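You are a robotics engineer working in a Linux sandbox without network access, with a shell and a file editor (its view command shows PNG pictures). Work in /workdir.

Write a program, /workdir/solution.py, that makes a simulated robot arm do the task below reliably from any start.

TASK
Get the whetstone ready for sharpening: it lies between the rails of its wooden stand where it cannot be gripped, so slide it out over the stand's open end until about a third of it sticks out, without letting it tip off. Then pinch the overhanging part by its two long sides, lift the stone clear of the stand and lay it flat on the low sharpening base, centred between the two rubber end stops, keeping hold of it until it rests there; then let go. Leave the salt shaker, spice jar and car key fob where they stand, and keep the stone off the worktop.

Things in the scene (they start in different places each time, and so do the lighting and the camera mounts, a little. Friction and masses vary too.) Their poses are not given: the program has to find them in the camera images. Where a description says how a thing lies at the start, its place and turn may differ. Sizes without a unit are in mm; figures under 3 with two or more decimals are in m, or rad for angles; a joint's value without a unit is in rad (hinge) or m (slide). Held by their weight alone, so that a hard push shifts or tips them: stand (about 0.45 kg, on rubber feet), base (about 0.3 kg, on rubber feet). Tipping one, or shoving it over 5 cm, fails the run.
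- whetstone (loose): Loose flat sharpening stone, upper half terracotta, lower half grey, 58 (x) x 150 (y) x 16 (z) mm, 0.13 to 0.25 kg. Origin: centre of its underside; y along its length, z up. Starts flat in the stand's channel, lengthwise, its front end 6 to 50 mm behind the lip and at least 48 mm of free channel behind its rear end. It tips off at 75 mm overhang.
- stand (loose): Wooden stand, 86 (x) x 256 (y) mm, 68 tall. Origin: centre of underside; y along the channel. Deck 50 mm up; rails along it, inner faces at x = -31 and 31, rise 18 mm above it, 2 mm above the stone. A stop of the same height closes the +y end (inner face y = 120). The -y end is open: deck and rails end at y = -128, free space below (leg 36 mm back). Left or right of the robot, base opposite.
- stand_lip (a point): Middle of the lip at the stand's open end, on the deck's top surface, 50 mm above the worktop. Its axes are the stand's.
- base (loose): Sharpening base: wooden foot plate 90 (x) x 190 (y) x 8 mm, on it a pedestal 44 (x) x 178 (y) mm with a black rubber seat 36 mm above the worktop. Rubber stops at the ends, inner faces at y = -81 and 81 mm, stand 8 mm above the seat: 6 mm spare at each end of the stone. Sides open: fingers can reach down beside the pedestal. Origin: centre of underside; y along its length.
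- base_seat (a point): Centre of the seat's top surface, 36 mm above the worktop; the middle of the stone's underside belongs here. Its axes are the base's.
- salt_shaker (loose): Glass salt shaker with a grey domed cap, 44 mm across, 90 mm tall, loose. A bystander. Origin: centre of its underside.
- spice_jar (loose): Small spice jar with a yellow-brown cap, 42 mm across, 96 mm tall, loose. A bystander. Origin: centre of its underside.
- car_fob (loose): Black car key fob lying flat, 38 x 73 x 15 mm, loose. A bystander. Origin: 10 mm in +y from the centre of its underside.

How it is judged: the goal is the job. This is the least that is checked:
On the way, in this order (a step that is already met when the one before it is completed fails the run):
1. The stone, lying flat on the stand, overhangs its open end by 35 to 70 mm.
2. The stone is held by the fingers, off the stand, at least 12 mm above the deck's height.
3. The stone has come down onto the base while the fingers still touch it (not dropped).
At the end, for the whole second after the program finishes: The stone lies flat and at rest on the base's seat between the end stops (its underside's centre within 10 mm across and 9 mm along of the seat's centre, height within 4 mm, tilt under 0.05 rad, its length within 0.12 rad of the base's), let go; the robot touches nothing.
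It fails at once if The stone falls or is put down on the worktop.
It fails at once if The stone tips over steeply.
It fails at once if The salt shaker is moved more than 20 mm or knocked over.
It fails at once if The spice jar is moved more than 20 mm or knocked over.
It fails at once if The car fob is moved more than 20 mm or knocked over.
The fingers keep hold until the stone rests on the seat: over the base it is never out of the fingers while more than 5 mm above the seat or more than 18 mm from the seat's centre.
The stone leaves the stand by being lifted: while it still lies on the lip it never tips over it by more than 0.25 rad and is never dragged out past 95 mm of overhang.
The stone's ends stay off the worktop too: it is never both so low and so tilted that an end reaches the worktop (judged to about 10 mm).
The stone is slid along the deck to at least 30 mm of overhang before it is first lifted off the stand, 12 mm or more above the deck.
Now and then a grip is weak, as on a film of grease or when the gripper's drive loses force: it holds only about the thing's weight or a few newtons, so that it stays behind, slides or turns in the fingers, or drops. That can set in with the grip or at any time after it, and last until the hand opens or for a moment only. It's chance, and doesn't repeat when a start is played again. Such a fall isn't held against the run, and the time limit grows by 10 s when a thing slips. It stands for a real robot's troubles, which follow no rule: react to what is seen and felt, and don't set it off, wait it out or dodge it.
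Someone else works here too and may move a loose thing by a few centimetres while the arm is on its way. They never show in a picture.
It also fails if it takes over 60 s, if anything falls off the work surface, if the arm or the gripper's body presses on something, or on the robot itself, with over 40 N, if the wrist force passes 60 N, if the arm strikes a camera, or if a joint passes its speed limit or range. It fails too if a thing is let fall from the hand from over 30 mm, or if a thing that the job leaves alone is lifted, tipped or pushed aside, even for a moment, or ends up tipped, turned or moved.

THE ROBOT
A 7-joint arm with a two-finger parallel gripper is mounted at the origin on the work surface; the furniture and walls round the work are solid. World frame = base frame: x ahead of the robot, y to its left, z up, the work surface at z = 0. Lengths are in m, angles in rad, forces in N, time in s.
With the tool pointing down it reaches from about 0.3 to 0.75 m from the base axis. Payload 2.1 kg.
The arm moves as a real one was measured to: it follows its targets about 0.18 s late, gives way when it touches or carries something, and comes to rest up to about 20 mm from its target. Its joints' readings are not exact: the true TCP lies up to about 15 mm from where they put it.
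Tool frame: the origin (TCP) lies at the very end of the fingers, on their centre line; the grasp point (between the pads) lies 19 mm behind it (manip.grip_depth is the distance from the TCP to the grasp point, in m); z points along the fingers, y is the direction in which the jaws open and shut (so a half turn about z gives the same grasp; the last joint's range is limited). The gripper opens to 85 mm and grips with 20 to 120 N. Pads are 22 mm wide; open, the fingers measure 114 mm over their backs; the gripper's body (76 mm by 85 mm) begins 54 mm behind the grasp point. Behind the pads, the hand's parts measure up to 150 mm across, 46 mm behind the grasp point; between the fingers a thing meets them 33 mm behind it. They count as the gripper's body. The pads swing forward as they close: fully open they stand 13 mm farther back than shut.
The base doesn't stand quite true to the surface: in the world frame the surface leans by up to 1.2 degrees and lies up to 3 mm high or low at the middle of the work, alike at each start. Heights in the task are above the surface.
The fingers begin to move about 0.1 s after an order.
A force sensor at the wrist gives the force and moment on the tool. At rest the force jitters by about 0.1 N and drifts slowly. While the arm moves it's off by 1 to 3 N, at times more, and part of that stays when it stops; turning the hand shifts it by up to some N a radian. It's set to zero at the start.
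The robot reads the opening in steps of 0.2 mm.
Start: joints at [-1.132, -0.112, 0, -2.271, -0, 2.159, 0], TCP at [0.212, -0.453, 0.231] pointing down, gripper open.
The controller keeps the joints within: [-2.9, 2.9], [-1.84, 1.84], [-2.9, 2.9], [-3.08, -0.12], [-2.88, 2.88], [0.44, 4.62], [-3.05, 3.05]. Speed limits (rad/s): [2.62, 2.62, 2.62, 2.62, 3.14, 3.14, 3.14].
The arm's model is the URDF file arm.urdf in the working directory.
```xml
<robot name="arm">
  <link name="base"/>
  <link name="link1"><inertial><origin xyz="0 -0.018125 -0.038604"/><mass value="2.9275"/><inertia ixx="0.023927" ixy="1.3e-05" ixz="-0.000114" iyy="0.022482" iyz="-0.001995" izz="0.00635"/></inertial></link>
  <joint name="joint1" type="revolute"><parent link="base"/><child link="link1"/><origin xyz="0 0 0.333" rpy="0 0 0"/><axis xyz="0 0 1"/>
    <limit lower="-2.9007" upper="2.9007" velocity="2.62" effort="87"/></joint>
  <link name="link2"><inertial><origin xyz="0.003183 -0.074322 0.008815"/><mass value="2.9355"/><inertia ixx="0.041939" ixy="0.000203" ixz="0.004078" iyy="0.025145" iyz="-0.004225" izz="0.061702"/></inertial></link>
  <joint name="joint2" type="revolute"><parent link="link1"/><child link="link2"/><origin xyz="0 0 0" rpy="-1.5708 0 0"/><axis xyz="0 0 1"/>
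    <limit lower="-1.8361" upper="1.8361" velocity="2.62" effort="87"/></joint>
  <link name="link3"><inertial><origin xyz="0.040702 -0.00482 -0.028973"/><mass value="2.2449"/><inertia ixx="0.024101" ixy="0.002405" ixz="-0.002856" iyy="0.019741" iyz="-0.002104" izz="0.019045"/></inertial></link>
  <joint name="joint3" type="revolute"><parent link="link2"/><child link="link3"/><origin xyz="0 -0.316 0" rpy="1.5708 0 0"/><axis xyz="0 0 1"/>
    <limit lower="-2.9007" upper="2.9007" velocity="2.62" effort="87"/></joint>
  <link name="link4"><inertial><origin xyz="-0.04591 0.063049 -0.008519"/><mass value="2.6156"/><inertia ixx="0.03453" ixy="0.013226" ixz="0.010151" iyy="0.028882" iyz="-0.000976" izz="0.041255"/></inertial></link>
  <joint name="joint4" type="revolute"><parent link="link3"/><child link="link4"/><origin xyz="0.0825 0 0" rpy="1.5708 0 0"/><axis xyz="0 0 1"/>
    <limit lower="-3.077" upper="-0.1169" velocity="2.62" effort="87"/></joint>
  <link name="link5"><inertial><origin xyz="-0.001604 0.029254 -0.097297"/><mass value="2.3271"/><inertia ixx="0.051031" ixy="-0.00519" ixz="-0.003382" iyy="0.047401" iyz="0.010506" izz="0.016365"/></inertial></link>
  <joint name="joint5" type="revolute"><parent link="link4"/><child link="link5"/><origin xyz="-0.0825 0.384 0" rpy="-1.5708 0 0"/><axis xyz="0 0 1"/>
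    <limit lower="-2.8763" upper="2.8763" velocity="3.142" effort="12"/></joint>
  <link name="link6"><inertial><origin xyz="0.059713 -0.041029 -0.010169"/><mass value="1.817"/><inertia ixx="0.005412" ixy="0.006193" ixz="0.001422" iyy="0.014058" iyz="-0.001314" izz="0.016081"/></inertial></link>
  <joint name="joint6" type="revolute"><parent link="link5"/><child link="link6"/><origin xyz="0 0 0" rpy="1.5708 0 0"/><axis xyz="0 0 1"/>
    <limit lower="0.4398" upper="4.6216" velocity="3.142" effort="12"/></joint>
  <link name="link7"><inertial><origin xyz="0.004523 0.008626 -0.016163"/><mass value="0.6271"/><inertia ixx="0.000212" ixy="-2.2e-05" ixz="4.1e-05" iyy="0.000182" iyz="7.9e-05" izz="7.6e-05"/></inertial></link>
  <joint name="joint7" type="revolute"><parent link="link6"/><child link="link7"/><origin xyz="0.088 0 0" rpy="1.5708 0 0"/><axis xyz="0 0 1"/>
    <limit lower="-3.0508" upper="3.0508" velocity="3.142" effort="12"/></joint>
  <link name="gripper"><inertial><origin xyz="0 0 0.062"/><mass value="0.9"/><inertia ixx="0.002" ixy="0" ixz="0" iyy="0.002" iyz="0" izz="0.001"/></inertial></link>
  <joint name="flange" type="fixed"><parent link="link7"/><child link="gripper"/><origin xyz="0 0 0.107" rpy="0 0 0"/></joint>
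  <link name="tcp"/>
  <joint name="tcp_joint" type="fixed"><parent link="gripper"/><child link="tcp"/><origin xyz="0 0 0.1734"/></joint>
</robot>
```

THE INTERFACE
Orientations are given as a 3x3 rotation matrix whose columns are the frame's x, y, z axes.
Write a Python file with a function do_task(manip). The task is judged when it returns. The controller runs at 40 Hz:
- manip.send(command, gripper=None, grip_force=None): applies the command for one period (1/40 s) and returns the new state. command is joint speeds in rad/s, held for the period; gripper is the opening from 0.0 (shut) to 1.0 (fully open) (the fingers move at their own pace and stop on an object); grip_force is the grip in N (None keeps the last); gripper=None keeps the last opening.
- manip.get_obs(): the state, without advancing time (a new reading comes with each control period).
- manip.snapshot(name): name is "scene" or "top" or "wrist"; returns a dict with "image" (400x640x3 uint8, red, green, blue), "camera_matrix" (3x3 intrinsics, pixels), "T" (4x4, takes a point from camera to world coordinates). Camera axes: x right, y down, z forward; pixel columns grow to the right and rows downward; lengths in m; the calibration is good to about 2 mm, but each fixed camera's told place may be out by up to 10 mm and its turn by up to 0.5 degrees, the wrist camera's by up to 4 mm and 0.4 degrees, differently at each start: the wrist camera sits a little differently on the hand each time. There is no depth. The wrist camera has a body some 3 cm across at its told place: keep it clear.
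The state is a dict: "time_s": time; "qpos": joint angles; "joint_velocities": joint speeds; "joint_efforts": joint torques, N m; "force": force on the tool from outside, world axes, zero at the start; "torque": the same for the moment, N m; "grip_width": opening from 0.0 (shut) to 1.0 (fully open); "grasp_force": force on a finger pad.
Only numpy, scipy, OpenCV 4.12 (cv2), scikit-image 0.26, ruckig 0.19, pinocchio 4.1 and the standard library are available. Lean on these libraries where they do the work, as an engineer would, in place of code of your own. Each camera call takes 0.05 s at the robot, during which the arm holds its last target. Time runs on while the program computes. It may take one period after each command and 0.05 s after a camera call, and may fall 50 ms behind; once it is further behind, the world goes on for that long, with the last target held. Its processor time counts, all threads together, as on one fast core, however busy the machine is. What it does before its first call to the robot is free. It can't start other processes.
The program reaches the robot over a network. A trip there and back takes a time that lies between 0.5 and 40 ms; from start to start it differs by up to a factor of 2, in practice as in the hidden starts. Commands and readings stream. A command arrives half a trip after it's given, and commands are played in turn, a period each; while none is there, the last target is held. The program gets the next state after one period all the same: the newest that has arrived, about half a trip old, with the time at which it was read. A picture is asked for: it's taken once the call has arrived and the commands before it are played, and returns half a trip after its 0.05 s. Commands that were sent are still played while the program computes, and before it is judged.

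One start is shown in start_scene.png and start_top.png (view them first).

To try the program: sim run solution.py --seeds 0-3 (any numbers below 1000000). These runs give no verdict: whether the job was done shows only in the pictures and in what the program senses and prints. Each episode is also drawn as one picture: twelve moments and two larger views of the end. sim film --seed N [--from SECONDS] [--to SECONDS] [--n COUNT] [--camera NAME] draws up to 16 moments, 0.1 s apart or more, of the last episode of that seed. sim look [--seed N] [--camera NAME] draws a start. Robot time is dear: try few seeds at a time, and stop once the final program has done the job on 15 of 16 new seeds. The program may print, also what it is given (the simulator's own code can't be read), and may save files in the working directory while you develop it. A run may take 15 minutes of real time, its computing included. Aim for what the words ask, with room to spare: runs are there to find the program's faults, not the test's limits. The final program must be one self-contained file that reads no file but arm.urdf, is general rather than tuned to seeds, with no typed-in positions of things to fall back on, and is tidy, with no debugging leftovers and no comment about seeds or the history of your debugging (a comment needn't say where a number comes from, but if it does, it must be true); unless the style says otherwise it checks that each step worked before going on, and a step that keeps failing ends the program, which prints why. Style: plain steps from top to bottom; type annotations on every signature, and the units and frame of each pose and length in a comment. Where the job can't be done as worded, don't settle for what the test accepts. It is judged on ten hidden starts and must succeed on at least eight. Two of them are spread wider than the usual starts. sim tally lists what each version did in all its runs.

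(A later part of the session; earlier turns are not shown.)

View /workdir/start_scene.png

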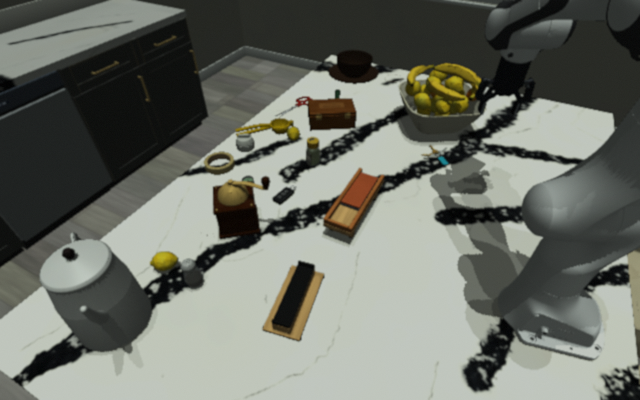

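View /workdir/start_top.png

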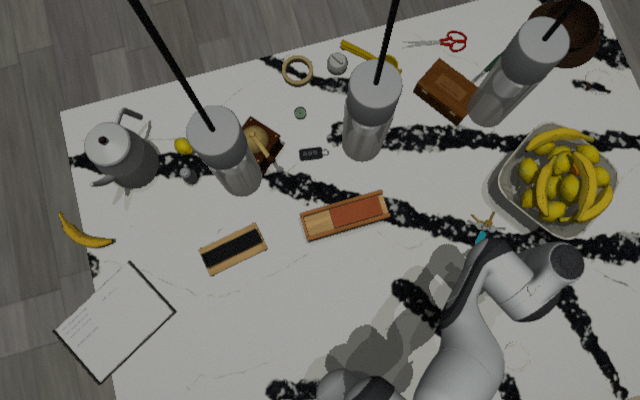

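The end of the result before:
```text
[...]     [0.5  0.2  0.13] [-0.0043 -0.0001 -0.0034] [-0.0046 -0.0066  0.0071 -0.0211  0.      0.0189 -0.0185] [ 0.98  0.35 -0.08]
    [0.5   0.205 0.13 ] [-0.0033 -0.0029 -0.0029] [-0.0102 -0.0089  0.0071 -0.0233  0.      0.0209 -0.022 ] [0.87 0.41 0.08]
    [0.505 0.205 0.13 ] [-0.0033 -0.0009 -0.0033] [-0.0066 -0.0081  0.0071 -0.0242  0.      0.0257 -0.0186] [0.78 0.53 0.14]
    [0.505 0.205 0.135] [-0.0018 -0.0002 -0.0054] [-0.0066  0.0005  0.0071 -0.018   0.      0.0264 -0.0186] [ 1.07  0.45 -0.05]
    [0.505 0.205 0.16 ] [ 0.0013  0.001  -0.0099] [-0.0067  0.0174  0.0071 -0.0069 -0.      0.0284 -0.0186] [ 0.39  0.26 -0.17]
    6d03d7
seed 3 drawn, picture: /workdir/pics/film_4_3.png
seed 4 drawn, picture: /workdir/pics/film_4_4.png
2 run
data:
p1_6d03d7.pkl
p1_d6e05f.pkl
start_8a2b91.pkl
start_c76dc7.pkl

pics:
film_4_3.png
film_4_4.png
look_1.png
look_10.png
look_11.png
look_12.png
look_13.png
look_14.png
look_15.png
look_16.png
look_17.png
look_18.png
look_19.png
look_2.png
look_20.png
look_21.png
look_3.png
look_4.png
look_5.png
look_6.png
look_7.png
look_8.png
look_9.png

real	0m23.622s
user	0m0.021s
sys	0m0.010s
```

```bash
cd /workdir; cat > dev/v1.py <<'E'
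import pickle,cv2,numpy as np
np.set_printoptions(precision=4,suppress=True,linewidth=200)
for k,h in enumerate(['d6e05f','6d03d7']):
    sn,log=pickle.load(open(f'data/p1_{h}.pkl','rb'))
    ims=[s['image'][...,::-1] for s in sn[3:9]]
    cv2.imwrite(f'm{k}.png',np.vstack([np.hstack(ims[i:i+3]) for i in range(0,6,3)]))
qt=np.array([l[0] for l in log]);q=np.array([l[1]['qpos'] for l in log]);t=np.array([l[1]['time_s'] for l in log])
for i in range(0,len(t),6): print(round(t[i],2),(q-qt)[i],(q[i]-qt[max(0,i-7)]),round(log[i][1]['grip_width'],3))
E
python3 dev/v1.py
```

View /workdir/m0.png

View /workdir/m1.png

```text
0.24 [-0.      0.0024 -0.      0.0036  0.     -0.0044 -0.    ] [-0.      0.0024 -0.      0.0036  0.     -0.0044 -0.    ] 0.999
0.39 [-0.0053  0.0075 -0.      0.0088  0.     -0.0046  0.0012] [-0.      0.0024 -0.      0.0035  0.     -0.0045 -0.0001] 0.999
0.54 [-0.03    0.0308  0.      0.0317 -0.     -0.005   0.0069] [-0.0028  0.0057  0.      0.0062  0.     -0.0046  0.0008] 0.999
0.69 [-0.0721  0.0766  0.      0.0719 -0.     -0.004   0.0161] [-0.01    0.0246  0.      0.0208 -0.     -0.0049  0.0056] 0.999
0.84 [-0.1206  0.1241  0.0002  0.1078 -0.      0.0013  0.0235] [-0.0154  0.0512  0.0002  0.0406 -0.     -0.0044  0.0143] 0.999
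0.99 [-0.1705  0.1445  0.0011  0.1167 -0.      0.0125  0.0212] [-0.0194  0.0687  0.0011  0.0534 -0.      0.      0.0218] 0.999
1.14 [-0.2129  0.1249  0.0032  0.0911 -0.      0.0236  0.0078] [-0.0233  0.0718  0.0032  0.0544 -0.      0.0073  0.0222] 0.999
1.29 [-0.2346  0.0695  0.0061  0.039  -0.      0.0242 -0.0111] [-0.0281  0.0604  0.0061  0.044  -0.      0.01    0.0107] 0.999
1.44 [-0.2253  0.0005  0.0082 -0.0225  0.      0.023  -0.0174] [-0.0313  0.0376  0.0082  0.0244  0.      0.0131 -0.0012] 0.999
1.59 [-0.1875 -0.0606  0.0094 -0.0843 -0.      0.0292 -0.0043] [-0.0295  0.005   0.0094 -0.0103 -0.      0.0208 -0.0018] 0.999
1.74 [-0.1363 -0.1031  0.0102 -0.1245  0.      0.0372  0.0091] [-0.0237 -0.0341  0.0102 -0.0463  0.      0.028   0.0006] 0.999
1.89 [-0.0865 -0.1027  0.0103 -0.1216 -0.      0.0424  0.0185] [-0.0179 -0.0501  0.0103 -0.0605 -0.      0.034   0.0075] 0.999
2.04 [-0.0443 -0.0703  0.0103 -0.0895 -0.      0.0409  0.0242] [-0.0122 -0.0425  0.0103 -0.0566 -0.      0.0358  0.0171] 0.999
2.19 [-0.0152 -0.0325  0.0103 -0.0524 -0.      0.0364  0.0255] [-0.0074 -0.0254  0.0103 -0.044  -0.      0.035   0.0236] 0.999
2.34 [-0.0056 -0.0118  0.0103 -0.0318 -0.      0.0324  0.0254] [-0.0055 -0.0117  0.0103 -0.0317 -0.      0.0324  0.0253] 0.999
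2.49 [-0.0055 -0.0082  0.0103 -0.0269  0.      0.0299  0.0239] [-0.0055 -0.0082  0.0103 -0.0269  0.      0.0299  0.0239] 0.999
2.64 [-0.0055 -0.0082  0.0103 -0.0257  0.      0.0287  0.0235] [-0.0055 -0.0082  0.0103 -0.0257  0.      0.0287  0.0235] 0.999
2.79 [-0.0055 -0.0082  0.0103 -0.0255  0.      0.0285  0.0234] [-0.0055 -0.0082  0.0103 -0.0255  0.      0.0285  0.0234] 0.999
2.94 [-0.0055 -0.0082  0.0103 -0.0256  0.      0.0285  0.0234] [-0.0055 -0.0082  0.0103 -0.0256  0.      0.0285  0.0234] 0.999
3.25 [-0.0054 -0.0082  0.0103 -0.0255 -0.      0.0284  0.0243] [-0.0055 -0.0082  0.0103 -0.0256 -0.      0.0285  0.0234] 0.999
3.4 [-0.0027 -0.0089  0.0103 -0.0244 -0.      0.0267  0.0442] [-0.0055 -0.0082  0.0103 -0.0255 -0.      0.0285  0.0228] 0.999
3.55 [ 0.0062 -0.0111  0.0102 -0.0209 -0.      0.021   0.0974] [-0.0035 -0.0087  0.0102 -0.0247 -0.      0.0272  0.0246] 0.999
3.7 [ 0.0219 -0.0151  0.0077 -0.0148  0.      0.0105  0.1724] [ 0.0035 -0.0101  0.0077 -0.0217  0.      0.0223  0.0337] 0.999
3.85 [ 0.0347 -0.0188  0.0062 -0.007   0.     -0.0047  0.2497] [ 0.0077 -0.0105  0.0062 -0.016   0.      0.0126  0.046 ] 0.999
4.0 [ 0.0424 -0.0214  0.0051  0.001  -0.     -0.0234  0.3138] [ 0.0086 -0.0092  0.0051 -0.0084 -0.     -0.0019  0.0577] 0.999
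4.15 [ 0.0465 -0.023   0.004   0.0077 -0.     -0.0394  0.3559] [ 0.0086 -0.0071  0.004  -0.0003 -0.     -0.0155  0.0682] 0.999
4.3 [ 0.0469 -0.0229  0.0031  0.0111  0.     -0.0445  0.37  ] [ 0.0085 -0.0042  0.0031  0.0057  0.     -0.0203  0.0761] 0.999
4.45 [ 0.0437 -0.022   0.0024  0.0096  0.     -0.0433  0.3541] [ 0.0081 -0.0024  0.0024  0.0071  0.     -0.0211  0.0799] 0.999
4.6 [ 0.0372 -0.0196  0.002   0.0067 -0.     -0.0393  0.3101] [ 0.0075 -0.0015  0.002   0.0065 -0.     -0.021   0.079 ] 0.999
4.75 [ 0.0284 -0.0151  0.0018  0.005  -0.     -0.0342  0.2446] [ 0.0066 -0.0008  0.0018  0.006  -0.     -0.0209  0.0735] 0.999
4.9 [ 0.0189 -0.0091  0.0018  0.0041  0.     -0.0283  0.1684] [ 0.0057 -0.      0.0018  0.0052  0.     -0.0202  0.0641] 0.999
5.05 [ 0.0107 -0.0031  0.0018  0.0037  0.     -0.0227  0.0961] [ 0.0051  0.0008  0.0018  0.0042  0.     -0.0193  0.0523] 0.999
5.2 [ 0.006   0.0008  0.0018  0.0036  0.     -0.0192  0.0468] [ 0.0051  0.0014  0.0018  0.0037  0.     -0.0187  0.04  ] 0.999
5.35 [ 0.0055  0.0015  0.0018  0.0036 -0.     -0.0186  0.0301] [ 0.0055  0.0015  0.0018  0.0036 -0.     -0.0186  0.0301] 0.999
5.5 [ 0.0055  0.0014  0.0018  0.0036  0.     -0.0185  0.0262] [ 0.0055  0.0014  0.0018  0.0036  0.     -0.0185  0.0262] 0.999
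5.65 [ 0.0055  0.0015  0.0018  0.0036  0.     -0.0185  0.0253] [ 0.0055  0.0015  0.0018  0.0036  0.     -0.0185  0.0253] 0.999
5.8 [ 0.0055  0.0014  0.0018  0.0036  0.     -0.0185  0.0251] [ 0.0055  0.0014  0.0018  0.0036  0.     -0.0185  0.0251] 0.999
5.95 [ 0.0055  0.0015  0.0018  0.0036  0.     -0.0185  0.025 ] [ 0.0055  0.0015  0.0018  0.0036  0.     -0.0185  0.025 ] 0.999
6.18 [ 0.0055 -0.0001  0.0018  0.0049 -0.     -0.0214  0.025 ] [ 0.0055  0.0015  0.0018  0.0036 -0.     -0.0185  0.025 ] 0.999
6.33 [ 0.0055 -0.0112  0.0017  0.0142  0.     -0.0413  0.025 ] [ 0.0055  0.0009  0.0017  0.0043  0.     -0.0194  0.025 ] 0.775
6.48 [ 0.0055 -0.0303  0.0018  0.0275  0.     -0.0711  0.025 ] [ 0.0055 -0.0033  0.0018  0.0085  0.     -0.0252  0.025 ] 0.515
6.63 [ 0.0055 -0.0452  0.0018  0.0311  0.     -0.0871  0.025 ] [ 0.0055 -0.0089  0.0018  0.0104  0.     -0.0301  0.025 ] 0.236
6.78 [ 0.0055 -0.0434  0.0018  0.0243  0.     -0.0788  0.025 ] [ 0.0055 -0.0098  0.0018  0.0093  0.     -0.0301  0.025 ] 0.002
6.93 [ 0.0055 -0.0233  0.0018  0.0149  0.     -0.052   0.025 ] [ 0.0055 -0.0044  0.0018  0.0079  0.     -0.0261  0.025 ] 0.0
7.08 [ 0.0055  0.0011  0.0018  0.0094  0.     -0.0257  0.025 ] [ 0.0055  0.0046  0.0018  0.0082  0.     -0.021   0.025 ] 0.0
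7.23 [ 0.0055  0.0105  0.0018  0.0091  0.     -0.0177  0.0249] [ 0.0055  0.0105  0.0018  0.0091  0.     -0.0177  0.0249] 0.0
7.38 [ 0.0055  0.0105  0.0017  0.0091 -0.     -0.017   0.0249] [ 0.0055  0.0105  0.0017  0.0091 -0.     -0.017   0.0249] 0.0
7.53 [ 0.0055  0.0105  0.0018  0.0091  0.     -0.0169  0.0249] [ 0.0055  0.0105  0.0018  0.0091  0.     -0.0169  0.0249] 0.0
7.68 [ 0.0055  0.0105  0.0018  0.009   0.     -0.0168  0.0249] [ 0.0055  0.0105  0.0018  0.009   0.     -0.0168  0.0249] 0.0
7.83 [ 0.0055  0.0105  0.0018  0.0091  0.     -0.0168  0.0249] [ 0.0055  0.0105  0.0018  0.0091  0.     -0.0168  0.0249] 0.0
8.07 [ 0.0024  0.0115  0.0018  0.0104  0.     -0.0172  0.0218] [ 0.0055  0.0105  0.0018  0.0091  0.     -0.0168  0.0249] 0.0
8.22 [-0.0225  0.0188  0.0018  0.0202  0.     -0.0197 -0.003 ] [ 0.0039  0.011   0.0018  0.0097  0.     -0.017   0.0233] 0.244
8.37 [-0.0745  0.0329  0.0018  0.0387  0.     -0.0242 -0.0624] [-0.0087  0.017   0.0018  0.0176  0.     -0.019   0.0034] 0.506
8.52 [-0.1277  0.0453  0.0018  0.0503  0.     -0.0264 -0.1336] [-0.022   0.0303  0.0018  0.0306  0.     -0.0217 -0.0279] 0.765
8.67 [-0.1588  0.0419  0.0019  0.0397  0.     -0.0212 -0.1701] [-0.0264  0.0409  0.0019  0.0383  0.     -0.0209 -0.0377] 0.991
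8.82 [-0.1607  0.0201  0.0032  0.0103  0.     -0.0133 -0.1741] [-0.0245  0.0395  0.0032  0.0358  0.     -0.0194 -0.0379] 0.999
8.97 [-0.1365 -0.0098  0.0053 -0.0295  0.     -0.     -0.1507] [-0.0203  0.0241  0.0053  0.0158  0.     -0.0114 -0.0344] 0.999
9.12 [-0.0952 -0.0377  0.0072 -0.0612  0.      0.0109 -0.1098] [-0.0145 -0.0039  0.0072 -0.0152  0.     -0.0013 -0.0291] 0.999
9.27 [-0.0502 -0.0439  0.0079 -0.062  -0.      0.0174 -0.0653] [-0.0088 -0.023   0.0079 -0.0331 -0.      0.0094 -0.0239] 0.999
9.42 [-0.0157 -0.0284  0.0079 -0.0422  0.      0.0189 -0.0308] [-0.0051 -0.0226  0.0079 -0.0342  0.      0.0167 -0.0202] 0.999
9.57 [-0.0046 -0.0129  0.0079 -0.0269  0.      0.019  -0.0187] [-0.0044 -0.0128  0.0079 -0.0268  0.      0.0189 -0.0185] 0.999
9.72 [-0.0046 -0.007   0.0072 -0.0221  0.      0.019  -0.0185] [-0.0046 -0.007   0.0072 -0.0221  0.      0.019  -0.0185] 0.999
9.87 [-0.0046 -0.0066  0.0071 -0.0214  0.      0.019  -0.0185] [-0.0046 -0.0066  0.0071 -0.0214  0.      0.019  -0.0185] 0.999
10.02 [-0.0046 -0.0066  0.0071 -0.0211  0.      0.019  -0.0185] [-0.0046 -0.0066  0.0071 -0.0211  0.      0.019  -0.0185] 0.999
10.17 [-0.0046 -0.0066  0.0072 -0.0211 -0.      0.0189 -0.0185] [-0.0046 -0.0066  0.0072 -0.0211 -0.      0.0189 -0.0185] 0.999
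10.4 [-0.0048 -0.0067  0.0071 -0.0213  0.      0.019  -0.0187] [-0.0046 -0.0066  0.0071 -0.0211  0.      0.019  -0.0185] 0.999
10.55 [-0.0081 -0.0086  0.0072 -0.0238  0.      0.0197 -0.022 ] [-0.0046 -0.0067  0.0072 -0.0211  0.      0.019  -0.0186] 0.999
10.7 [-0.0123 -0.0109  0.0071 -0.0266  0.      0.0207 -0.0254] [-0.0073 -0.0081  0.0071 -0.0227  0.      0.0196 -0.0204] 0.999
10.85 [-0.0126 -0.0109  0.0072 -0.0256  0.      0.0209 -0.0245] [-0.0112 -0.0101  0.0072 -0.0245  0.      0.0205 -0.0231] 0.999
11.0 [-0.0108 -0.0098  0.0072 -0.024   0.      0.0209 -0.0226] [-0.0108 -0.0098  0.0072 -0.024   0.      0.0209 -0.0226] 0.999
11.15 [-0.0101 -0.0091  0.0071 -0.0235  0.      0.0209 -0.022 ] [-0.0101 -0.0091  0.0071 -0.0235  0.      0.0209 -0.022 ] 0.999
11.3 [-0.0101 -0.0089  0.0071 -0.0234  0.      0.0209 -0.0221] [-0.0101 -0.0089  0.0071 -0.0234  0.      0.0209 -0.0221] 0.999
11.45 [-0.0101 -0.0089  0.0071 -0.0233  0.      0.0208 -0.0221] [-0.0101 -0.0089  0.0071 -0.0233  0.      0.0208 -0.0221] 0.999
11.6 [-0.0101 -0.0089  0.0071 -0.0233  0.      0.0209 -0.0221] [-0.0101 -0.0089  0.0071 -0.0233  0.      0.0209 -0.0221] 0.999
11.75 [-0.0098 -0.0102  0.0072 -0.0251  0.      0.0214 -0.0217] [-0.0101 -0.0089  0.0072 -0.0233  0.      0.0209 -0.022 ] 0.999
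11.9 [-0.008  -0.0157  0.0071 -0.0327  0.      0.0237 -0.02  ] [-0.0099 -0.0093  0.0071 -0.0238  0.      0.0211 -0.0219] 0.999
12.05 [-0.0068 -0.0177  0.0071 -0.0352  0.      0.0255 -0.0186] [-0.0084 -0.012   0.0071 -0.0273  0.      0.0232 -0.0203] 0.999
12.2 [-0.0066 -0.013   0.0071 -0.0292  0.      0.0256 -0.0186] [-0.0068 -0.0124  0.0071 -0.0282  0.      0.0254 -0.0188] 0.999
12.35 [-0.0066 -0.0093  0.0072 -0.0253  0.      0.0257 -0.0186] [-0.0066 -0.0093  0.0072 -0.0253  0.      0.0257 -0.0186] 0.999
12.5 [-0.0066 -0.0082  0.0071 -0.0244  0.      0.0256 -0.0186] [-0.0066 -0.0082  0.0071 -0.0244  0.      0.0256 -0.0186] 0.999
12.65 [-0.0066 -0.0081  0.0071 -0.0243  0.      0.0257 -0.0186] [-0.0066 -0.0081  0.0071 -0.0243  0.      0.0257 -0.0186] 0.999
12.8 [-0.0067 -0.0081  0.0071 -0.0242  0.      0.0256 -0.0186] [-0.0067 -0.0081  0.0071 -0.0242  0.      0.0256 -0.0186] 0.999
12.95 [-0.0067 -0.0081  0.0071 -0.0242  0.      0.0257 -0.0186] [-0.0067 -0.0081  0.0071 -0.0242  0.      0.0256 -0.0186] 0.999
13.1 [-0.0066 -0.0061  0.0071 -0.025   0.      0.0284 -0.0186] [-0.0066 -0.0081  0.0071 -0.0242  0.      0.0256 -0.0186] 0.999
13.25 [-0.0066 -0.0015  0.0071 -0.0257  0.      0.0334 -0.0186] [-0.0066 -0.0067  0.0071 -0.0238  0.      0.0262 -0.0186] 0.999
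13.4 [-0.0067  0.0005  0.0072 -0.0229  0.      0.0316 -0.0186] [-0.0067 -0.0022  0.0072 -0.0218  0.      0.0279 -0.0186] 0.999
13.55 [-0.0067  0.0005  0.0071 -0.0191  0.      0.0276 -0.0186] [-0.0067  0.0005  0.0071 -0.0191  0.      0.0275 -0.0186] 0.999
13.7 [-0.0066  0.0005  0.0071 -0.018   0.      0.0265 -0.0186] [-0.0066  0.0005  0.0071 -0.018   0.      0.0265 -0.0186] 0.999
13.85 [-0.0066  0.0005  0.0072 -0.018   0.      0.0264 -0.0186] [-0.0066  0.0005  0.0072 -0.018   0.      0.0264 -0.0186] 0.999
14.0 [-0.0066  0.0005  0.0071 -0.018  -0.      0.0264 -0.0186] [-0.0066  0.0005  0.0071 -0.018  -0.      0.0264 -0.0186] 0.999
14.15 [-0.0066  0.0005  0.0071 -0.018  -0.      0.0264 -0.0186] [-0.0066  0.0005  0.0071 -0.018  -0.      0.0264 -0.0186] 0.999
14.3 [-0.0066  0.0006  0.0071 -0.018   0.      0.0264 -0.0186] [-0.0066  0.0005  0.0071 -0.018   0.      0.0264 -0.0186] 0.999
14.45 [-0.0066  0.0011  0.0071 -0.0182  0.      0.0271 -0.0186] [-0.0066  0.0005  0.0071 -0.018   0.      0.0264 -0.0186] 0.858
14.6 [-0.0067  0.0026  0.0071 -0.0188  0.      0.0291 -0.0186] [-0.0067  0.0009  0.0071 -0.0181  0.      0.0267 -0.0186] 0.681
14.75 [-0.0066  0.0056  0.0071 -0.0191  0.      0.032  -0.0186] [-0.0066  0.0023  0.0071 -0.0178  0.      0.0274 -0.0186] 0.681
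14.9 [-0.0067  0.0097  0.0071 -0.0183  0.      0.0348 -0.0186] [-0.0067  0.005   0.0071 -0.0164  0.      0.0281 -0.0186] 0.681
15.05 [-0.0066  0.0149  0.0071 -0.0165  0.      0.0374 -0.0186] [-0.0066  0.009   0.0071 -0.014   0.      0.0289 -0.0186] 0.681
15.2 [-0.0067  0.0206  0.0071 -0.0137  0.      0.0392 -0.0186] [-0.0067  0.014   0.0071 -0.0108  0.      0.0297 -0.0186] 0.681
15.35 [-0.0067  0.0254  0.0071 -0.0108 -0.      0.0401 -0.0186] [-0.0067  0.0188  0.0071 -0.0077 -0.      0.0304 -0.0186] 0.681
15.5 [-0.0067  0.0267  0.0071 -0.0092  0.      0.0393 -0.0186] [-0.0067  0.0206  0.0071 -0.0063  0.      0.0302 -0.0186] 0.681
15.65 [-0.0067  0.0251  0.0071 -0.0086  0.      0.0373 -0.0186] [-0.0067  0.02    0.0071 -0.0061  0.      0.0296 -0.0186] 0.681
15.8 [-0.0066  0.0226  0.0071 -0.0083  0.      0.0347 -0.0186] [-0.0066  0.0188  0.0071 -0.0063  0.      0.029  -0.0186] 0.681
15.95 [-0.0067  0.0202  0.0071 -0.0079  0.      0.0322 -0.0186] [-0.0067  0.018   0.0071 -0.0067  0.      0.0287 -0.0186] 0.681
16.1 [-0.0066  0.0185  0.0071 -0.0074  0.      0.03   -0.0186] [-0.0066  0.0176  0.0071 -0.0068  0.      0.0285 -0.0186] 0.681
16.25 [-0.0067  0.0175  0.0071 -0.0069  0.      0.0287 -0.0186] [-0.0067  0.0174  0.0071 -0.0069  0.      0.0284 -0.0186] 0.681
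16.4 [-0.0067  0.0174  0.0071 -0.0069  0.      0.0284 -0.0186] [-0.0067  0.0174  0.0071 -0.0069  0.      0.0284 -0.0186] 0.681
16.55 [-0.0066  0.0174  0.0071 -0.0069  0.      0.0283 -0.0186] [-0.0066  0.0174  0.0071 -0.0069  0.      0.0283 -0.0186] 0.681
16.7 [-0.0067  0.0174  0.0071 -0.0069  0.      0.0283 -0.0186] [-0.0067  0.0174  0.0071 -0.0069  0.      0.0283 -0.0186] 0.681
16.85 [-0.0066  0.0174  0.0071 -0.0069  0.      0.0283 -0.0186] [-0.0066  0.0174  0.0071 -0.0069  0.      0.0283 -0.0186] 0.681
17.0 [-0.0067  0.0174  0.0071 -0.0069  0.      0.0283 -0.0186] [-0.0067  0.0174  0.0071 -0.0069  0.      0.0283 -0.0186] 0.681
```

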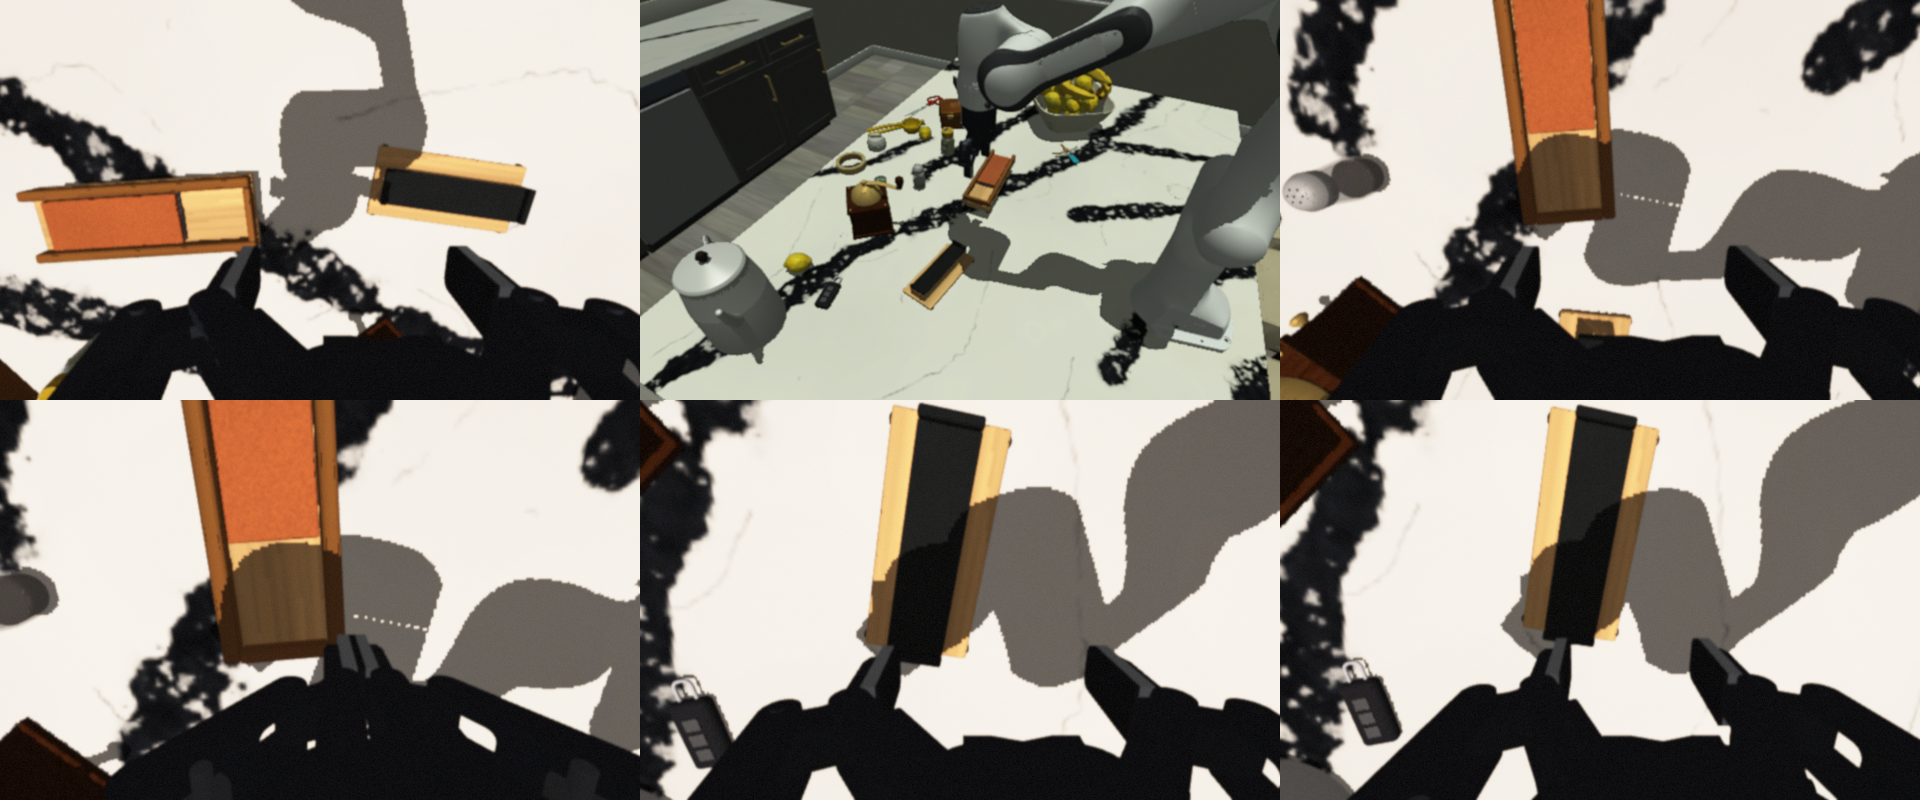

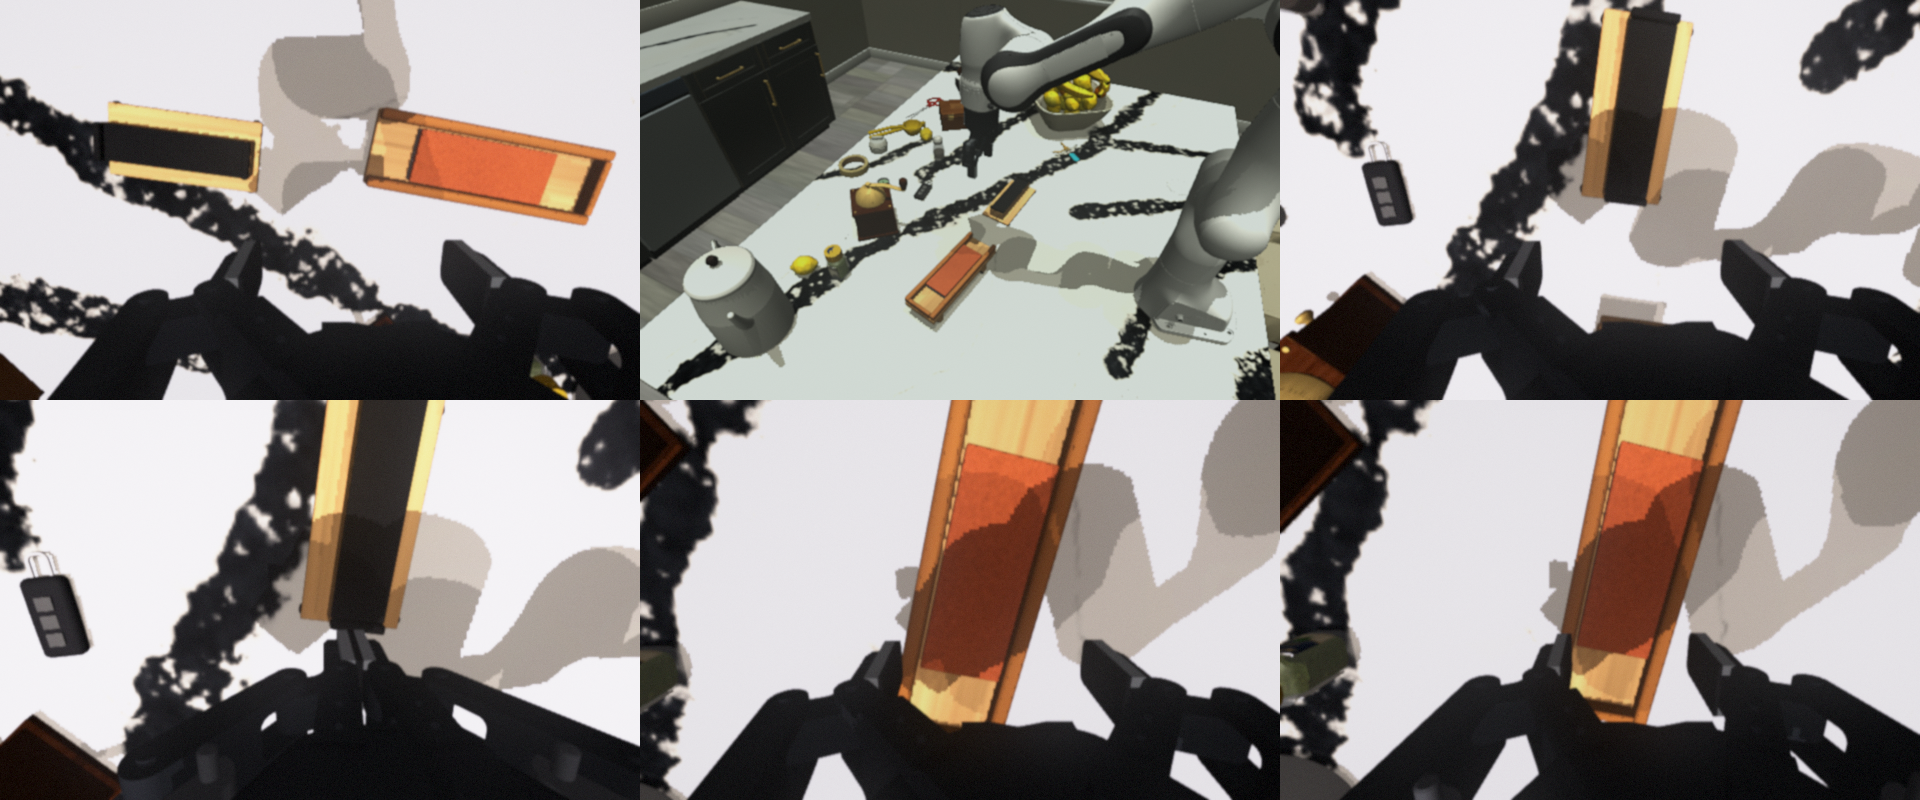

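```bash
cd /workdir; cat > dev/v2.py <<'E'
import pickle,cv2,numpy as np,pinocchio as pin
np.set_printoptions(precision=4,suppress=True,linewidth=200)
a,_=pickle.load(open(f'data/p1_d6e05f.pkl','rb'));b,_=pickle.load(open(f'data/p1_6d03d7.pkl','rb'))
def crop(s,x,y,w=280,h=140,k=3): return cv2.resize(s['image'][y:y+h,x:x+w,::-1],None,fx=k,fy=k,interpolation=cv2.INTER_CUBIC)
ims=[crop(a[3],0,150),crop(a[3],300,120),crop(b[3],350,95),crop(b[3],50,80),crop(a[7],210,220),crop(b[7],210,220),crop(a[6],180,160),crop(b[4],220,210,140,70,6)]
ims.append(crop(b[4],230,255,140,70,6));ims.append(crop(a[4],270,150,140,70,6))
cv2.imwrite('m.png',np.vstack([np.hstack(ims[i:i+2]) for i in range(0,10,2)]))
M=pin.buildModelFromUrdf('arm.urdf'); D=M.createData(); F=M.getFrameId('tcp')
for s in a+b:
    if s['name']=='wrist':
        pin.framesForwardKinematics(M,D,s['obs']['qpos']);print((np.linalg.inv(D.oMf[F].homogeneous)@s['T'])[:3].ravel())
def f(s):
    i=np.log(cv2.GaussianBlur(s['image'].astype(np.float32),(0,0),0.8)+12)
    return np.hstack([s['image'][...,::-1]]+[cv2.applyColorMap(np.clip((i[...,c]-i[...,c+1]+0.1)*255,0,255).astype(np.uint8),cv2.COLORMAP_TURBO) for c in (0,1)])
cv2.imwrite('m0.png',np.vstack([f(s) for s in (a[3],b[7],a[1],b[0])]))
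E
python3 dev/v2.py
```

View /workdir/m.png

View /workdir/m0.png

```text
[ 0.0006  0.9649  0.2626 -0.0656 -1.      0.0007 -0.0004  0.0167 -0.0006 -0.2626  0.9649 -0.1421]
[ 0.0006  0.9649  0.2626 -0.0656 -1.      0.0007 -0.0004  0.0167 -0.0005 -0.2626  0.9649 -0.1421]
[ 0.0005  0.9649  0.2626 -0.0656 -1.      0.0007 -0.0004  0.0167 -0.0006 -0.2626  0.9649 -0.1421]
[ 0.0006  0.9649  0.2626 -0.0656 -1.      0.0007 -0.0004  0.0167 -0.0006 -0.2626  0.9649 -0.1421]
[ 0.0006  0.9649  0.2626 -0.0656 -1.      0.0007 -0.0004  0.0167 -0.0006 -0.2626  0.9649 -0.1421]
[ 0.0006  0.9649  0.2626 -0.0656 -1.      0.0007 -0.0004  0.0167 -0.0006 -0.2626  0.9649 -0.1421]
[ 0.0006  0.9649  0.2626 -0.0656 -1.      0.0008 -0.0004  0.0167 -0.0006 -0.2626  0.9649 -0.1421]
[ 0.0006  0.9649  0.2626 -0.0656 -1.      0.0007 -0.0004  0.0167 -0.0006 -0.2626  0.9649 -0.1421]
[ 0.0006  0.9649  0.2626 -0.0656 -1.      0.0007 -0.0004  0.0167 -0.0006 -0.2626  0.9649 -0.1421]
[ 0.0006  0.9649  0.2626 -0.0656 -1.      0.0007 -0.0004  0.0167 -0.0006 -0.2626  0.9649 -0.1421]
[ 0.0006  0.9649  0.2626 -0.0656 -1.      0.0007 -0.0004  0.0167 -0.0006 -0.2626  0.9649 -0.1421]
[ 0.0006  0.9649  0.2626 -0.0656 -1.      0.0007 -0.0004  0.0167 -0.0006 -0.2626  0.9649 -0.1421]
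```

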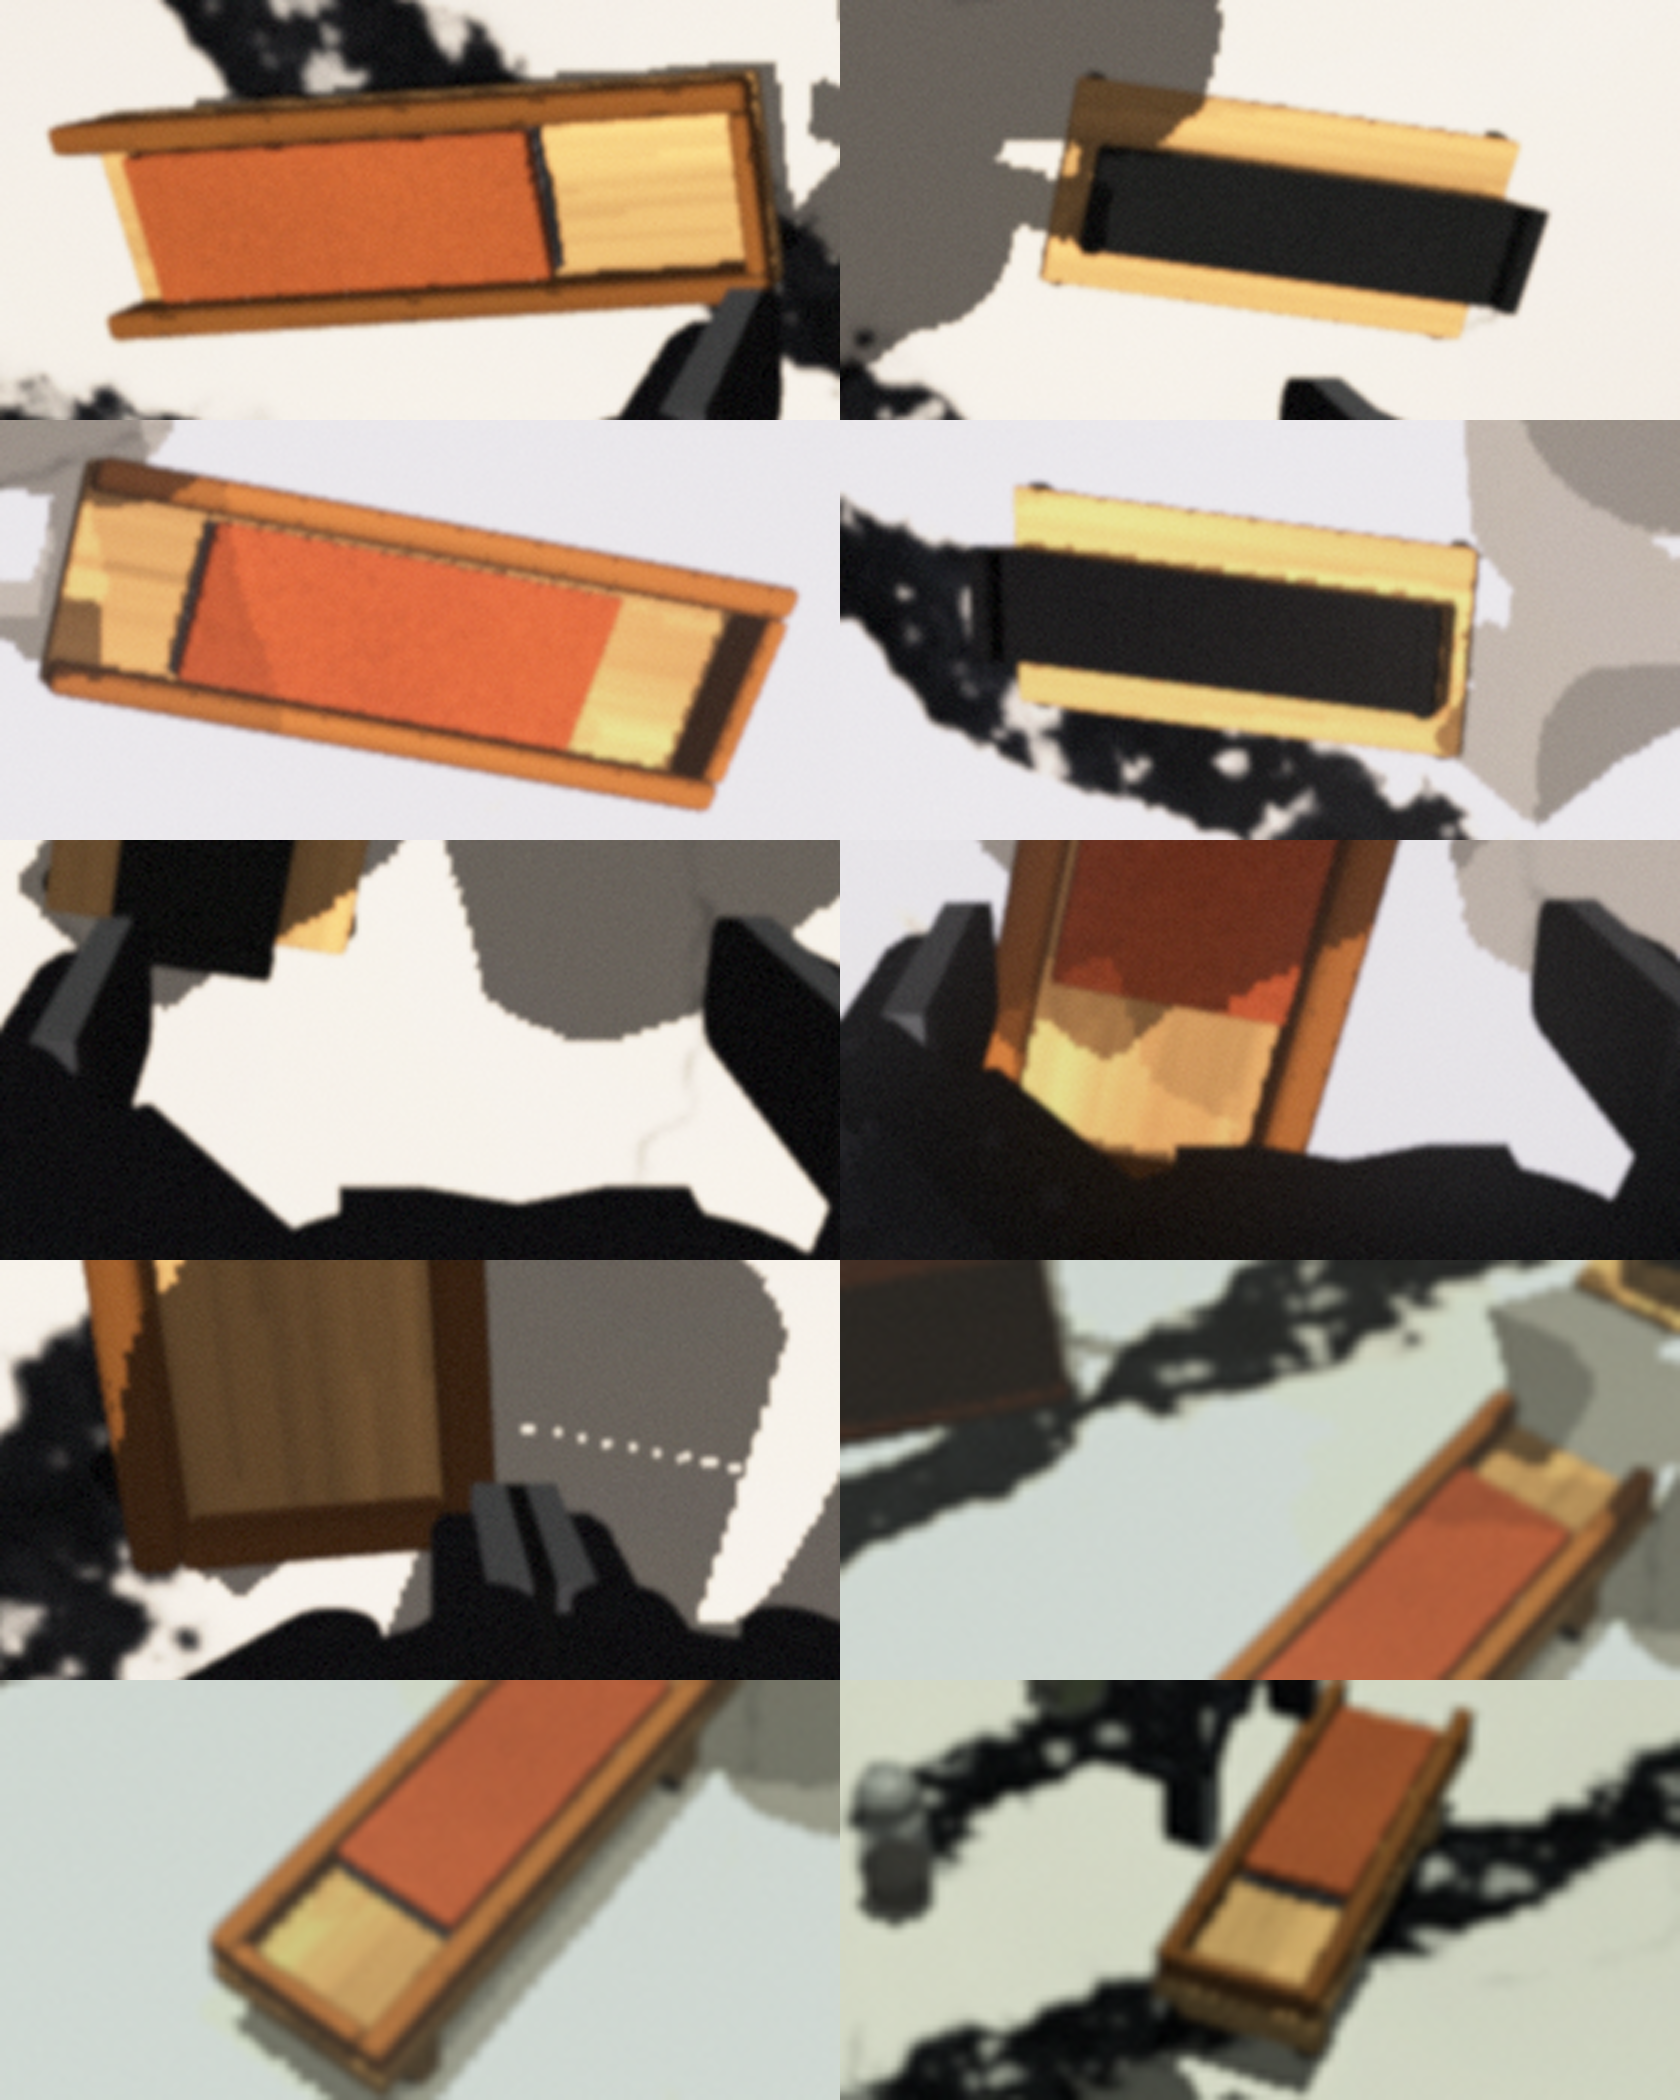

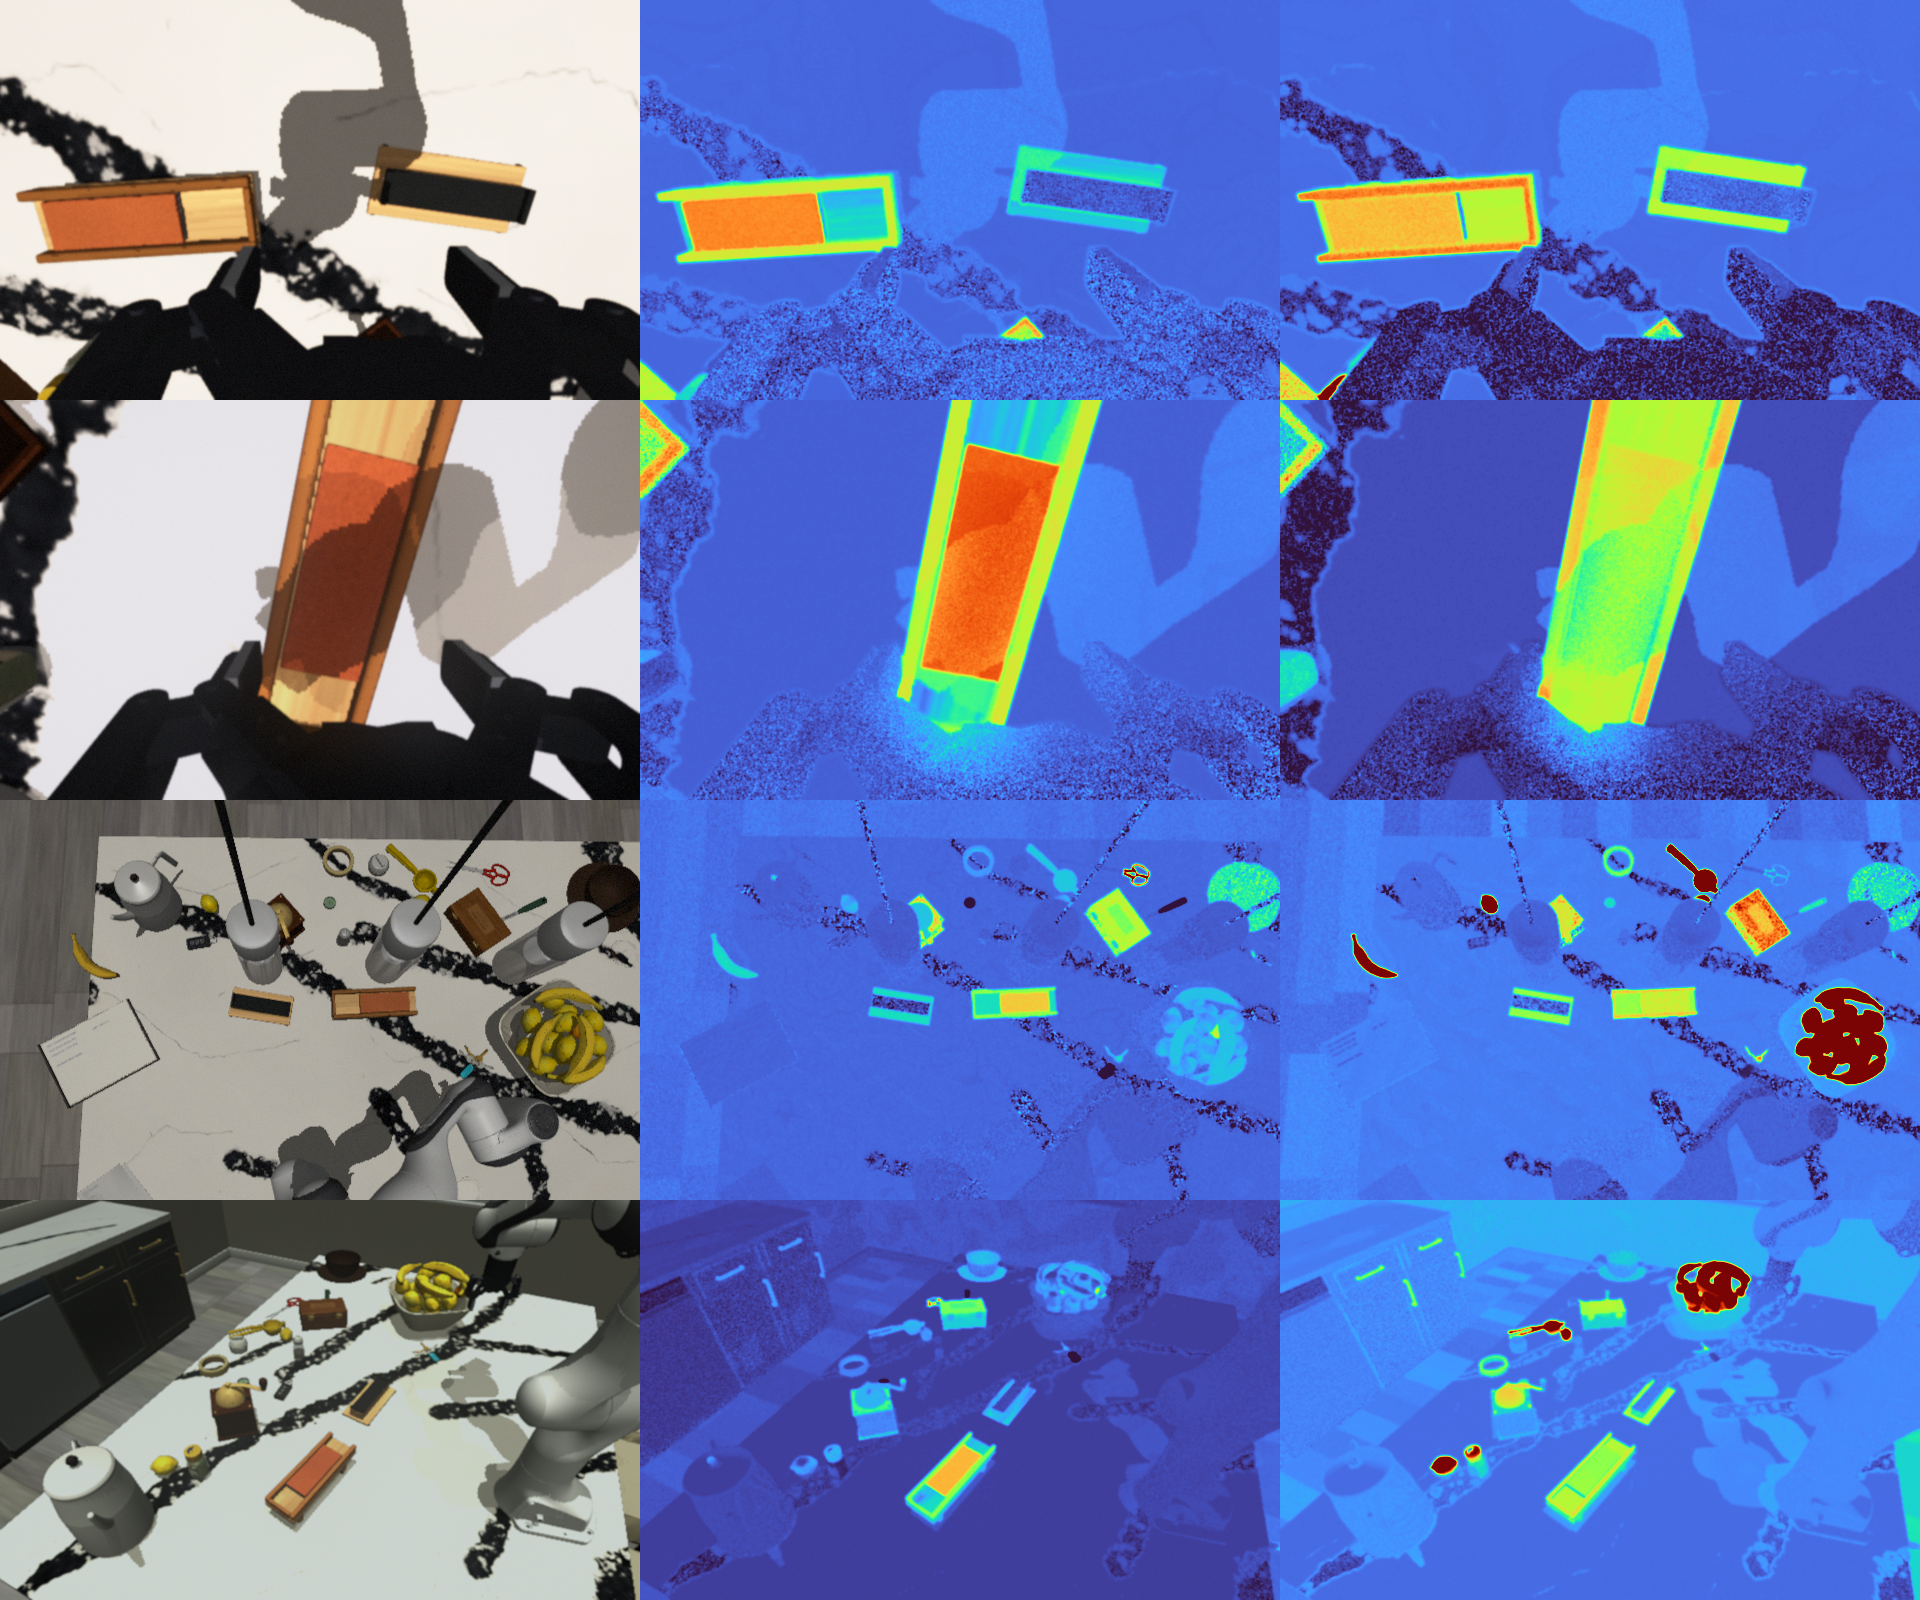

